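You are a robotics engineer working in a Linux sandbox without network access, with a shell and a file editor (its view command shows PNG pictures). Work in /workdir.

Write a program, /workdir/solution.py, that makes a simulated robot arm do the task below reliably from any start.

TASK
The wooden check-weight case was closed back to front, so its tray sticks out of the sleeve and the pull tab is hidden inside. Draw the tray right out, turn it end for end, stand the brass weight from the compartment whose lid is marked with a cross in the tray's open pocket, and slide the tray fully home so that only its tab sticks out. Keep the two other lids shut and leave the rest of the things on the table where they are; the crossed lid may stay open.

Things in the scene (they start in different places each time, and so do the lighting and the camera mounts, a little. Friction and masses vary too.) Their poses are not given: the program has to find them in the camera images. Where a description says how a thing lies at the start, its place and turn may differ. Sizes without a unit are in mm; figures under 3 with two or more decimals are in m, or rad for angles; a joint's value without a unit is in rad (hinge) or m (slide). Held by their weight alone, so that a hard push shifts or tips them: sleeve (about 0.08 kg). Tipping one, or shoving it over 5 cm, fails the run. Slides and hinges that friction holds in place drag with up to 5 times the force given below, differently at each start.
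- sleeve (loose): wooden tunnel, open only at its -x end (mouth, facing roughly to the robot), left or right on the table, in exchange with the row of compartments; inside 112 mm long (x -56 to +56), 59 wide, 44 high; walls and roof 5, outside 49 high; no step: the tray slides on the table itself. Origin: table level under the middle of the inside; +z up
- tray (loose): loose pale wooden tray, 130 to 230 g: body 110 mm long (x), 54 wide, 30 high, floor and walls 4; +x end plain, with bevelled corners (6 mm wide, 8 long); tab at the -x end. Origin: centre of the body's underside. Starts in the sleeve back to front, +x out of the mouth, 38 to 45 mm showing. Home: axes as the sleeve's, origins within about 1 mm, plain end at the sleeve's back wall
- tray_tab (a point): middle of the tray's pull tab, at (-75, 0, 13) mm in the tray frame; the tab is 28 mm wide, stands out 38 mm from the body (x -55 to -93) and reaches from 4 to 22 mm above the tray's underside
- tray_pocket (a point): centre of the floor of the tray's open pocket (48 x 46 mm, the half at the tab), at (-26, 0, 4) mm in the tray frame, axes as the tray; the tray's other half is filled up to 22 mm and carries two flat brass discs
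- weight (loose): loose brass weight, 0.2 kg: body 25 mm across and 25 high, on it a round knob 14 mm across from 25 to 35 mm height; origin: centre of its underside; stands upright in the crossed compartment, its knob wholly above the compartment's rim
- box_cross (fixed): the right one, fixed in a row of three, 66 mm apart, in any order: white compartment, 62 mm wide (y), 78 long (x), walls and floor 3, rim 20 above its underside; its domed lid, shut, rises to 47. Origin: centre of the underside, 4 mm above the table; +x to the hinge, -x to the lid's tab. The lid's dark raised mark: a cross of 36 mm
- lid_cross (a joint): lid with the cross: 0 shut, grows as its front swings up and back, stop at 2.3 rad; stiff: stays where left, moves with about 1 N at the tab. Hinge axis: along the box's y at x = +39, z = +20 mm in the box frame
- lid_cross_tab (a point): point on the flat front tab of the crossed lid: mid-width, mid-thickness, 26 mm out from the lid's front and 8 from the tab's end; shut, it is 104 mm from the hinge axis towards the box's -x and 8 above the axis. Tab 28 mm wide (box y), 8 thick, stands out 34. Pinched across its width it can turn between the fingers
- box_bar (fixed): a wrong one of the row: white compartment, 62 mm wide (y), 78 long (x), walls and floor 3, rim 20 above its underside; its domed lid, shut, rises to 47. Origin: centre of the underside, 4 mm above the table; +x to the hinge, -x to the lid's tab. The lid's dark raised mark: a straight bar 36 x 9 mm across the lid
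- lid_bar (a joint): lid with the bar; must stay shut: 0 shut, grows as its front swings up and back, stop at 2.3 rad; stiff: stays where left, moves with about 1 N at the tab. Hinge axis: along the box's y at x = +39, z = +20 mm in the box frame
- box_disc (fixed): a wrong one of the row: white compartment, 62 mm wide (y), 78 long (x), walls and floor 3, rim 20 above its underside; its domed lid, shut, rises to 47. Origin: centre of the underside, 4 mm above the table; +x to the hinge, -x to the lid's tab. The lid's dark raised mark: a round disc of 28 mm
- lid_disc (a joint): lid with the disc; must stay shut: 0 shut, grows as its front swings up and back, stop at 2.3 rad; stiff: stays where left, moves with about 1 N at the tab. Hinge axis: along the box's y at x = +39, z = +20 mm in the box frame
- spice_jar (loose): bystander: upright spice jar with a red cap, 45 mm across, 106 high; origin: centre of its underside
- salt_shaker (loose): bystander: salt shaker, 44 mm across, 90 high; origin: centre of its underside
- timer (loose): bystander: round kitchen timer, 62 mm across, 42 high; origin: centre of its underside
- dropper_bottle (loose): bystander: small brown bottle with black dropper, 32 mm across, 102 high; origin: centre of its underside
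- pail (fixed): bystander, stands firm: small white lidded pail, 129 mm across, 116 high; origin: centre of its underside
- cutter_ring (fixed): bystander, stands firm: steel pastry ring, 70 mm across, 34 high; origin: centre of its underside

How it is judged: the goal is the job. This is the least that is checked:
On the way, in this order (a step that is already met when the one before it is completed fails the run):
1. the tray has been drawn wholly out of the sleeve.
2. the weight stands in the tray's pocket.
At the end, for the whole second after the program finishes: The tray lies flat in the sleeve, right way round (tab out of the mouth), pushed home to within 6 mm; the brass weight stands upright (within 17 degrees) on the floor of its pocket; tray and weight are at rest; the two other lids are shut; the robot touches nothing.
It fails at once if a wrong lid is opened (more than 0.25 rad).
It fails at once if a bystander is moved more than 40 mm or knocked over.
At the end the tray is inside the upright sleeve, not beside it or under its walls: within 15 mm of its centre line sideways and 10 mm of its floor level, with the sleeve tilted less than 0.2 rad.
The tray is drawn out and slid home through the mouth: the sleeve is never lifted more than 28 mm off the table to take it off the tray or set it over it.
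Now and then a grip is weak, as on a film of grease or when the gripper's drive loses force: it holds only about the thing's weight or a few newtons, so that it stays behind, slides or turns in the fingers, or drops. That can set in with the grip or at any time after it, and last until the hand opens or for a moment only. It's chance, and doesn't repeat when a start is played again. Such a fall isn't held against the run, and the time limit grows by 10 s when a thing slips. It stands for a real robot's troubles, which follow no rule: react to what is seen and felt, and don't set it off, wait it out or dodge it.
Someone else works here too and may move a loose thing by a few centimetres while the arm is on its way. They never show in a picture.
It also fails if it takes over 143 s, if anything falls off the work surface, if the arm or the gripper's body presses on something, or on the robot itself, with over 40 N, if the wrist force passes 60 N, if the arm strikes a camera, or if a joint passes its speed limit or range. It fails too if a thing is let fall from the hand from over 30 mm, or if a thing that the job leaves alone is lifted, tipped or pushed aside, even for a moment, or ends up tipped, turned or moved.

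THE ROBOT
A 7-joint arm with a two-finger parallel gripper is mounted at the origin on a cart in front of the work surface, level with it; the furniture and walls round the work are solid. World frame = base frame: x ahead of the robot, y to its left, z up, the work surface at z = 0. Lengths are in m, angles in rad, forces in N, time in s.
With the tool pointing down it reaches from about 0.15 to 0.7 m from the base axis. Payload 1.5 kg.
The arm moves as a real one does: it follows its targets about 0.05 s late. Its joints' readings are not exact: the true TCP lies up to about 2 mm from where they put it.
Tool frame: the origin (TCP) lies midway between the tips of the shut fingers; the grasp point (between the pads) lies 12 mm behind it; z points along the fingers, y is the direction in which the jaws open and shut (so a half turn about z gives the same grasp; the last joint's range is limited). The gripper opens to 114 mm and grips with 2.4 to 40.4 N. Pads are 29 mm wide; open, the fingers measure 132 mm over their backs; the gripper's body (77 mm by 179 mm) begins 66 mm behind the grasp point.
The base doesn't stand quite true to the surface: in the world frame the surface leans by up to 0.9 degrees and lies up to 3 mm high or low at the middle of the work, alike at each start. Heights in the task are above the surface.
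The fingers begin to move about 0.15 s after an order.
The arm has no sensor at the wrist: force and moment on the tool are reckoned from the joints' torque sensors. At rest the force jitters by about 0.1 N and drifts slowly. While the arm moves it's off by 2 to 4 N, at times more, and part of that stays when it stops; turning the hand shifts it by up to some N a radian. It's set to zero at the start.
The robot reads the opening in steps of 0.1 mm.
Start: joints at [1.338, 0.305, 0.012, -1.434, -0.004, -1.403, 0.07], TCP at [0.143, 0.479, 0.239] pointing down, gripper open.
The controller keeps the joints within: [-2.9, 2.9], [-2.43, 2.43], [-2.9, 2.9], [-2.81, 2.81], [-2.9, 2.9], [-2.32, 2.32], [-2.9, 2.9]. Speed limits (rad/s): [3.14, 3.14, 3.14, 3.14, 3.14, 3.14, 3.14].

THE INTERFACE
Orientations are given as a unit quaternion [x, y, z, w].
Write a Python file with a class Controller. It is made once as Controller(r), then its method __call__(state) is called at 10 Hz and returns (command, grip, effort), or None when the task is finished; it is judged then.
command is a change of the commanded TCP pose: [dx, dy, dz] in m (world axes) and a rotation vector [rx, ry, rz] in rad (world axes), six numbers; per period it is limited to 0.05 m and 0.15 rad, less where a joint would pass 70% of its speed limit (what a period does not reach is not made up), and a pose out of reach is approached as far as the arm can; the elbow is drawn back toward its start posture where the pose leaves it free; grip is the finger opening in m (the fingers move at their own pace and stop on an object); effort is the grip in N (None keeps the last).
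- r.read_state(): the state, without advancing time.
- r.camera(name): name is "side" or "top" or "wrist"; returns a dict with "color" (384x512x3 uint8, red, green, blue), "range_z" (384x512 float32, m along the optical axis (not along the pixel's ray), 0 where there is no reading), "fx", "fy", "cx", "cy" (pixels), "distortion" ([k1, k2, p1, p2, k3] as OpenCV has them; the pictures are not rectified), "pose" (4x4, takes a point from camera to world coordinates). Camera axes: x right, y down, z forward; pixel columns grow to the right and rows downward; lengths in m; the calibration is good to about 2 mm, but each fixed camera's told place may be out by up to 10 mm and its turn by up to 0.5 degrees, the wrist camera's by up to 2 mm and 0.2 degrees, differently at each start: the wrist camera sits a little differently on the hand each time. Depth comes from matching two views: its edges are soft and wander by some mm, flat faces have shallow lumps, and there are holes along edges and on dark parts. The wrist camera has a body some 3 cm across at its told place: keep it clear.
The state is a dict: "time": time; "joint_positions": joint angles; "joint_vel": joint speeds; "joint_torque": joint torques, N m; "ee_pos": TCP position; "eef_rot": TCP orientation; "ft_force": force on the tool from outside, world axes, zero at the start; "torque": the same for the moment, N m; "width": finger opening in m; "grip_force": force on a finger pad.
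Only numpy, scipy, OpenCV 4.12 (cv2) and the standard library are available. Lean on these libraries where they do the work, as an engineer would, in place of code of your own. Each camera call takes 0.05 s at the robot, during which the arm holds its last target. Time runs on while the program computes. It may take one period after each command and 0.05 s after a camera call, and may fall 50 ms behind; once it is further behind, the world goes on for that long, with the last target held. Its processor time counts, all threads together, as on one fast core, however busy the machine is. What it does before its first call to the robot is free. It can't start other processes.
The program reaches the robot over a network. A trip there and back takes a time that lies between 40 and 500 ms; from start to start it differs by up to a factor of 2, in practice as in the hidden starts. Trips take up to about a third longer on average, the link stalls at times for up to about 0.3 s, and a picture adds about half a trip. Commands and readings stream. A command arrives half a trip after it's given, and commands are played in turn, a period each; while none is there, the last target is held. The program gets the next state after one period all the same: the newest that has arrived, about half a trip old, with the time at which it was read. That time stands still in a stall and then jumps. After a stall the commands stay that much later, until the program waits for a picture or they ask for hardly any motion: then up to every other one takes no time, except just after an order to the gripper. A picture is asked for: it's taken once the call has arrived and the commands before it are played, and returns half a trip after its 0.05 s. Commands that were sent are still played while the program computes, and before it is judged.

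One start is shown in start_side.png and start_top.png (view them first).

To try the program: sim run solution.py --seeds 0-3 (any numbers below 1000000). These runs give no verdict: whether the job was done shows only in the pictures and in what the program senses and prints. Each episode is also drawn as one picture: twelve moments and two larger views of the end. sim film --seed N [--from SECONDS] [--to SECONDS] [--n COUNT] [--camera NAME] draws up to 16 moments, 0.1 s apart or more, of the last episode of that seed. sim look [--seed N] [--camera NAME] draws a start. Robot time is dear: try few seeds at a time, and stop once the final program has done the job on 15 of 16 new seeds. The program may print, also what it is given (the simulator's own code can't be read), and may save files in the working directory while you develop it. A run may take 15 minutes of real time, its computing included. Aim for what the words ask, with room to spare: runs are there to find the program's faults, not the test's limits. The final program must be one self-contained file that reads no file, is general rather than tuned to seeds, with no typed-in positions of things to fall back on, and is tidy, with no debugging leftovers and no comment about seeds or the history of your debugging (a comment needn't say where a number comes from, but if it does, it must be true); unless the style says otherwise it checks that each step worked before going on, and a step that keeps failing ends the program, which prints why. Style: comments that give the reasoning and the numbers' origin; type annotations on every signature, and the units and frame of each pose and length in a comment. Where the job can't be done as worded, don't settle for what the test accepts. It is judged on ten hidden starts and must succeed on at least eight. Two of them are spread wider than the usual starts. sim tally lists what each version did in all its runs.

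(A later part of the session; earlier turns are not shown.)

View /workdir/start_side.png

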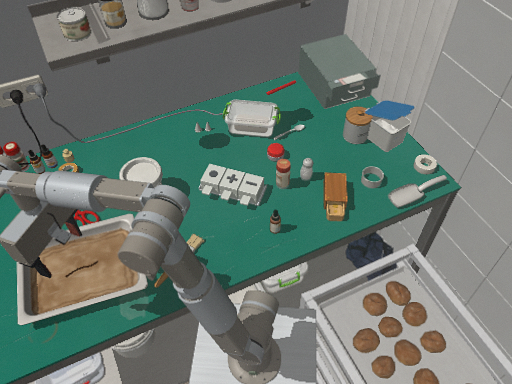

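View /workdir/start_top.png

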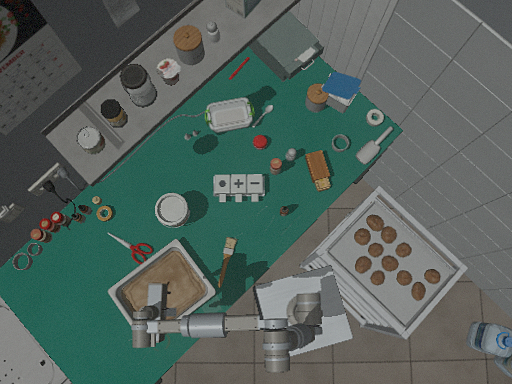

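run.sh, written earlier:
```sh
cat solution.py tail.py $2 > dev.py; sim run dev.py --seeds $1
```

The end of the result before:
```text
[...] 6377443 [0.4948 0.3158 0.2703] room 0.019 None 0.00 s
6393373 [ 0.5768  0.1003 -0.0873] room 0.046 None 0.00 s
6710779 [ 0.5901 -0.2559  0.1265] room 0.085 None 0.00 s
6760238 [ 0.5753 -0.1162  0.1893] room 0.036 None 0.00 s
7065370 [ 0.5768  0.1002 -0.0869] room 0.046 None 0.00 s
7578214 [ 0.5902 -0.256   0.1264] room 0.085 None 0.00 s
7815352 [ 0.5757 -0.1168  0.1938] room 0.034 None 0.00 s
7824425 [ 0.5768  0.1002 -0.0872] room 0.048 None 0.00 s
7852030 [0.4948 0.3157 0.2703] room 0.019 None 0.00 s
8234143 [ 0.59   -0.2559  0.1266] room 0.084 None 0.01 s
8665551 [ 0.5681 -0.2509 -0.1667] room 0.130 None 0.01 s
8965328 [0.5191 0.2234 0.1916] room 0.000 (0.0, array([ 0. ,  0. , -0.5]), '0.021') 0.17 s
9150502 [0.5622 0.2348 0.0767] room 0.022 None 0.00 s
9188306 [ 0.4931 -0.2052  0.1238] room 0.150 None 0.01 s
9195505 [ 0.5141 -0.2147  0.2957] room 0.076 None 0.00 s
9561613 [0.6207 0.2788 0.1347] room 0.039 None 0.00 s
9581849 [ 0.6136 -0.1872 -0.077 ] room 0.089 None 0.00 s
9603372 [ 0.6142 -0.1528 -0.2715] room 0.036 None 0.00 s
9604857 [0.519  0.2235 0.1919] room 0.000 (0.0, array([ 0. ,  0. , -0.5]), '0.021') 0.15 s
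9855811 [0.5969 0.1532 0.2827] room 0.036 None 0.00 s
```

```bash
cd /workdir && sh run.sh 201,48,41 2>&1 | grep -v -e calib
```

```text
seed 201: ran (82.98 s, 0.9 s of it while the program computed)
  peaks (forces smoothed over 0.04 s; joint_speed as a share of its limit): {'wrist_N': 10.29, 'joint_speed': 0.54}
  printed:
       5.1 p2 case dS [-3.4 -7.2 52.7] rel [ -38.9    0.1 3128.9] err [0. 0. 0.]
       9.5 p4 case dS [ 0.6  0.5 -4.1] rel [ -38.5   -0.  3130.2] err [ 0.2  0.6 -0. ]
      13.6    grasp 68.8 F 20.0 err [-0.4 -0.  -1. ] [ 1.3 -0.2  1.7]
      18.9 TRAY OFF [ 0.0072  1.5535 79.0178]
      18.9 p5 case dS [ 1.5 -0.1  4.5] rel [  -40.     -1.2 -3078.5] err [-0.7 -0.   0.9]
      25.7 p6 case dS [ 0.  -0.2  1.2] rel [ -90.1    2.7 3128.5] err [-0.1  0.5  0.1]
         carry grip 0.027 maxlift 0.030 ramp False lead_end [-0.163  -0.     -3.1416] end [-0.137  0.     0.   ] bodygap 0.020
      29.3    grasp 55.8 F 35.0 err [-0.1 -0.  -0.2] [-0.1  1.6  1.7]
      38.5 p7 case dS [ 0.1 -1.4  9.9] rel [-138.2    1.9  -11.6] err [ 0.1 -0.   0.1]
         carry grip -0.072 maxlift 0.004 ramp False lead_end [-0.061 -0.     0.   ] end [-0.061 -0.     0.   ] bodygap 0.019
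      42.0    grasp 41.8 F 35.0 err [ 0.1 -0.  -0.7] [ 0.3 -0.4  2.7]
      47.0 p8 case dS [-0.9  0.3  6.4] rel [-59.9   1.2   1.3] err [-0.6  0.9 -0. ]
      49.9 p9 box [ 0.504  -0.1588  0.0407] row [ 0.5013 -0.0928  0.0407]
      52.8    grasp 27.9 F 15.0 err [-0.4  0.2 -0.3] [ 2.3 -0.1  2.6]
           lid_angle 2.025529466391562
           find_upright_weight [ 0.5065 -0.1554  0.0065]
         knob at [0.0027 0.0033] turn 0.00 lean 0.0 0.026 gap 0.038
      62.9    grasp 11.7 F 30.0 err [-0.   0.2 -0. ] [1.3 1.5 3.2]
      67.9 p12 case dS [ 0.  -0.2  3.2] rel [-59.3   1.3  -1. ] err [-0.7 -0.  -0.5]
         knob at [0.0227 0.3031] turn 0.00 lean 0.0 0.026 gap 0.019
      72.0 p13 case dS [0.5 0.  2.4] rel [-60.1   1.6  -5.2] err [0.  0.  0.1]
           find_upright_weight [0.5133 0.1451 0.004 ]
      73.3 p14 case dS [-0.1  0.  -2.1] rel [-60.    1.1 -16.3] err [0.2 0.4 0.5]
         push [ 0.011   1.5708 -0.      0.    ] gap 0.018
      81.4 p15 case dS [1.5 0.2 3. ] rel [ 2.3 -0.  -5.8] err [ 0.1  1.1 -0. ]
    Done: the tray is home with the weight in its pocket.
    tag 1611644 cpu 6.4 weak []
seed 48: ran (78.47 s, 0.51 s of it while the program computed)
  peaks (forces smoothed over 0.04 s; joint_speed as a share of its limit): {'wrist_N': 13.78, 'joint_speed': 0.45}
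  printed:
       4.9 p2 case dS [ -3.4  16.5 -83.6] rel [ -44.6   -0.8 3139.2] err [0. 0. 0.]
       9.1 p4 case dS [-1.   0.1 -3.4] rel [  -44.2    -0.8 -3138.6] err [-0.1  1.4 -0. ]
      12.9    grasp 68.8 F 20.0 err [-0.5  0.  -2.1] [-1.9 -1.4 -0.9]
      17.9 p5 case dS [ 1.7 -0.6  4.7] rel [  -46.6    -1.6 -3070.5] err [0.2 0.1 0.1]
      24.2 p6 case dS [ 0.  -0.4 -0.3] rel [ -89.9    2.7 3133.1] err [1.1 1.1 0.5]
         carry grip 0.027 maxlift 0.004 ramp False lead_end [-0.163  -0.     -3.1416] end [-0.137 -0.     0.   ] bodygap 0.024
      27.4    grasp 55.8 F 35.0 err [ 0.2  0.  -0.2] [-3.1  0.2 -0.3]
      36.0 p7 case dS [-0.   0.6 10.4] rel [-137.2    0.9  -11.2] err [0.8 0.5 1.3]
         carry grip -0.072 maxlift 0.004 ramp False lead_end [-0.061 -0.     0.   ] end [-0.061 -0.     0.   ] bodygap 0.023
      39.2    grasp 41.8 F 35.0 err [-0.2 -0.1 -0.4] [-1.6 -0.2 -1.6]
      44.0 p8 case dS [-0.1  0.4 -4.2] rel [-59.7   0.2  -1. ] err [-0.3  0.9  0.2]
      46.4 p9 box [ 0.5382 -0.1301 -0.1623] row [ 0.5275 -0.1953 -0.1623]
      49.3    grasp 27.9 F 15.0 err [-0.2 -0.6 -1.4] [-1.8 -0.1 -0.6]
           lid_angle 2.016788845097555
           find_upright_weight [ 0.5393 -0.1354  0.0067]
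         knob at [ 0.002 -0.005] turn 0.00 lean 0.0 0.026 gap 0.030
      58.9    grasp 11.6 F 30.0 err [0.3 0.  0. ] [-1.8 -0.8 -0.4]
      64.2 p12 case dS [ 0.  -0.3  1.1] rel [-59.7   0.4  13. ] err [0. 0. 0.]
         knob at [0.0034 0.2235] turn 0.00 lean 0.0 0.026 gap 0.024
      68.1 p13 case dS [0.  0.2 1.5] rel [-59.9   0.5   8.5] err [-0.3 -0.2 -0.1]
           find_upright_weight [0.5755 0.0893 0.0042]
      69.3 p14 case dS [-0.  -0.1 -1.1] rel [-60.    0.3   1.1] err [0.2 0.5 0.9]
         push [ 0.011   1.5708 -0.      0.    ] gap 0.022
      77.0 p15 case dS [1.6 0.2 3.3] rel [ 1.7 -0.5 -9.6] err [-0.1  0.8  0.1]
    Done: the tray is home with the weight in its pocket.
    tag 1592707 cpu 5.4 weak []
seed 41: ran (85.24 s, 0.66 s of it while the program computed)
  peaks (forces smoothed over 0.04 s; joint_speed as a share of its limit): {'wrist_N': 12.21, 'joint_speed': 0.5}
  printed:
       4.8 p2 case dS [ 5.7 -1.8 -3.3] rel [ -41.3    0.5 3134. ] err [0. 0. 0.]
       9.0 p4 case dS [ 1.1 -0.1 -4.8] rel [ -40.8    0.6 3140.3] err [-0.5  1.1 -0.5]
      13.1    grasp 68.8 F 20.0 err [-0.3 -0.1 -0.8] [-0.5 -1.6 -2.2]
      19.0 p5 case dS [ 1.4 -0.2  2.5] rel [  -41.9    -1.4 -3073.1] err [-0.3 -0.1  0.9]
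      25.8 p6 case dS [ 0.  -0.1  2.6] rel [ -91.     1.4 3131.9] err [0.1 0.5 0. ]
         carry grip 0.027 maxlift 0.030 ramp False lead_end [-0.1625  0.0107  3.0416] end [-0.137  0.     0.   ] bodygap 0.038
      29.2    grasp 55.8 F 35.0 err [-0.1 -0.1 -0.2] [-1.1 -1.1  0.2]
      38.3 p7 case dS [-0.   0.1  6.4] rel [-137.2    0.    -7. ] err [0.2 0.1 0. ]
         carry grip -0.072 maxlift 0.004 ramp False lead_end [-0.061 -0.     0.   ] end [-0.061 -0.     0.   ] bodygap 0.052
      43.8    grasp 41.8 F 35.0 err [-0.1 -0.1 -0.2] [-0.5 -2.7  0.3]
      49.0 p8 case dS [-0.1 -0.5  2.3] rel [-59.9   0.6  -6.3] err [ 0.1 -0.3 -0. ]
      51.4 p9 box [ 0.5171 -0.1568  0.2395] row [ 0.5015 -0.0926  0.2395]
      54.3    grasp 27.9 F 15.0 err [-0.5 -0.2 -1.6] [ 1.2 -2.4 -2.4]
           lid_angle 2.0386643327821417
           find_upright_weight [ 0.518  -0.1522  0.0066]
         knob at [0.0019 0.0043] turn 0.00 lean 0.0 0.026 gap 0.039
      64.6    grasp 11.5 F 30.0 err [ 0.   0.  -0.1] [-1.8 -0.8  0.3]
      70.1 p12 case dS [-0.  -0.1 -1.7] rel [-59.9   0.5   6. ] err [ 0.6  0.6 -0.2]
         knob at [0.0189 0.4117] turn 0.00 lean 0.0 0.026 gap 0.054
      74.2 p13 case dS [-0.  -0.1  5.2] rel [-60.1   0.9   0.3] err [0.1 0.1 0.3]
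           find_upright_weight [0.4378 0.2471 0.0039]
      75.5 p14 case dS [-0.1 -0.  -1.8] rel [-60.1   0.5 -10.6] err [ 0.2 -0.2 -0.1]
         push [ 0.011   1.5708 -0.      0.    ] gap 0.051
      83.7 p15 case dS [1.4 0.  5. ] rel [2.3 0.5 2.5] err [ 0.1  1.1 -0.1]
    Done: the tray is home with the weight in its pocket.
    tag 1602290 cpu 5.4 weak []
seed 41 drawn, picture: /workdir/pics/film_59_41.png
seed 48 drawn, picture: /workdir/pics/film_59_48.png
seed 201 drawn, picture: /workdir/pics/film_59_201.png
3 run
```

View /workdir/pics/film_59_201.png

```bash
cd /workdir && awk 'length>118{print FILENAME": "FNR": "length}' solution.py; python -m pyflakes solution.py 2>&1 | head; python - <<'E'
import ast
t=ast.parse(open('/workdir/solution.py').read())
for n in ast.walk(t):
    if isinstance(n,ast.FunctionDef):
        if n.returns is None or any(a.annotation is None for a in n.args.args if a.arg!='self'): print('untyped',n.name)
    if isinstance(n,ast.Lambda): print('lambda',n.lineno)
E
grep -n -i -e seed -e debug -e "open(" -e TODO solution.py; md5sum solution.py
```

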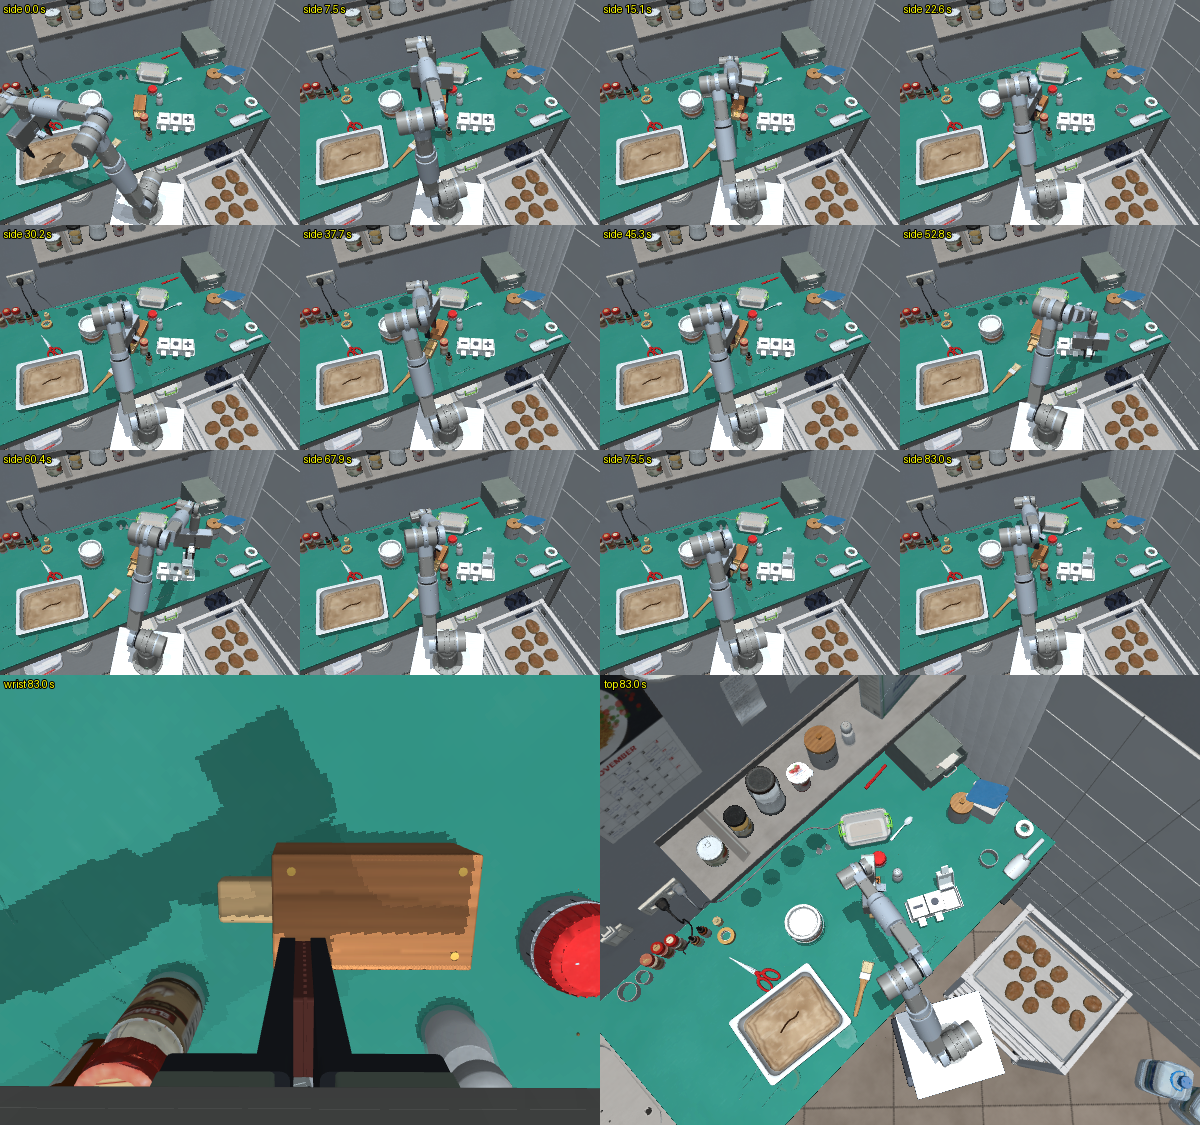

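```text
6ac7c2ec717d02a7325df0fec512f1ee  solution.py
```

```bash
cd /workdir && sim run solution.py --seeds 300-303 && sim run solution.py --seeds 304-307
```

```text
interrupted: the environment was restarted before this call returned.
```

Call bash:
```json
{"restart": true}
```

```bash
cd /workdir && md5sum solution.py && ls -t pics | head -8; pgrep -af "sim run" | head -3; timeout 30 sim tally | tail -30
```

```text
6ac7c2ec717d02a7325df0fec512f1ee  solution.py
film_59_201.png
film_59_48.png
film_59_41.png
film_56_201.png
film_55_207.png
film_55_206.png
film_55_205.png
film_55_204.png
versions 1-7: 16 runs
version 8, dev.py: 2 runs, on seeds 5,48; peak wrist force 12 N, highest fall 0 mm, largest shift of a thing to be left alone 0 mm
version 9, dev.py: 2 runs, on seeds 2-3; peak wrist force 30 N, highest fall 64 mm, largest shift of a thing to be left alone 0 mm
version 10, dev.py: 8 runs, on seeds 110-117; peak wrist force 17 N, highest fall 0 mm, largest shift of a thing to be left alone 0 mm
version 11, dev.py: 3 runs, on seeds 114-115,117; peak wrist force 13 N, highest fall 142 mm, largest shift of a thing to be left alone 2 mm
version 12, dev.py: 4 runs, on seeds 114-117; peak wrist force 14 N, highest fall 92 mm, largest shift of a thing to be left alone 12 mm
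version 13, dev.py: 2 runs, on seeds 7,114; peak wrist force 12 N, highest fall 23 mm, largest shift of a thing to be left alone 0 mm
version 14, dev.py: 4 runs, on seeds 38,41,60-61; peak wrist force 11 N, highest fall 0 mm, largest shift of a thing to be left alone 0 mm
version 15, dev.py: 6 runs, on seeds 41,44,56,59,94,201; peak wrist force 17 N, highest fall 0 mm, largest shift of a thing to be left alone 0 mm
version 16, dev.py: 1 runs, on seeds 59; peak wrist force 13 N, highest fall 1 mm, largest shift of a thing to be left alone 0 mm
version 17, solution.py: 8 runs, on seeds 200-207; peak wrist force 14 N, highest fall 0 mm, largest shift of a thing to be left alone 0 mm
version 18, dev.py: 3 runs, on seeds 41,48,201; peak wrist force 14 N, highest fall 1 mm, largest shift of a thing to be left alone 0 mm
version 19, solution.py as it stands: 4 runs, on seeds 300-303; peak wrist force 12 N, highest fall 0 mm, largest shift of a thing to be left alone 0 mm
```

```bash
cd /workdir && nproc; grep -l "seed 300" /tmp/bash_jobs.*/*/stdout 2>/dev/null | head -1 | xargs -r cat; timeout 330 sim run solution.py --seeds 304-311 2>&1 | tee final_a.log
```

```text
4
seed 304: ran (73.79 s, 0.88 s of it while the program computed)
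  peaks (forces smoothed over 0.04 s; joint_speed as a share of its limit): {'wrist_N': 13.0, 'joint_speed': 0.49}
  printed:
    Done: the tray is home with the weight in its pocket.
seed 305: ran (76.11 s, 0.61 s of it while the program computed)
  peaks (forces smoothed over 0.04 s; joint_speed as a share of its limit): {'wrist_N': 11.88, 'joint_speed': 0.55}
  printed:
    Done: the tray is home with the weight in its pocket.
seed 306: ran (69.47 s, 0.62 s of it while the program computed)
  peaks (forces smoothed over 0.04 s; joint_speed as a share of its limit): {'wrist_N': 13.0, 'joint_speed': 0.36}
  printed:
    Done: the tray is home with the weight in its pocket.
seed 307: ran (69.96 s, 0.55 s of it while the program computed)
  peaks (forces smoothed over 0.04 s; joint_speed as a share of its limit): {'wrist_N': 14.1, 'joint_speed': 0.4}
  printed:
    Done: the tray is home with the weight in its pocket.
```

```bash
cd /workdir && ls -t pics | head -5; timeout 280 sim run solution.py --seeds 300-303 2>&1 | tee final_b.log; timeout 15 sim tally | tail -1
```

```text
film_59_201.png
film_59_48.png
film_59_41.png
film_56_201.png
film_55_207.png
version 19, solution.py as it stands: 14 runs, on seeds 300-311; peak wrist force 14 N, highest fall 0 mm, largest shift of a thing to be left alone 0 mm
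```

```bash
cd /workdir && wc -c final_b.log; timeout 190 sim run solution.py --seeds 312-313 2>&1 | tee final_c.log; timeout 10 sim tally | tail -1; md5sum solution.py
```

```text
0 final_b.log
version 19, solution.py as it stands: 16 runs, on seeds 300-311; peak wrist force 14 N, highest fall 0 mm, largest shift of a thing to be left alone 0 mm
6ac7c2ec717d02a7325df0fec512f1ee  solution.py
```

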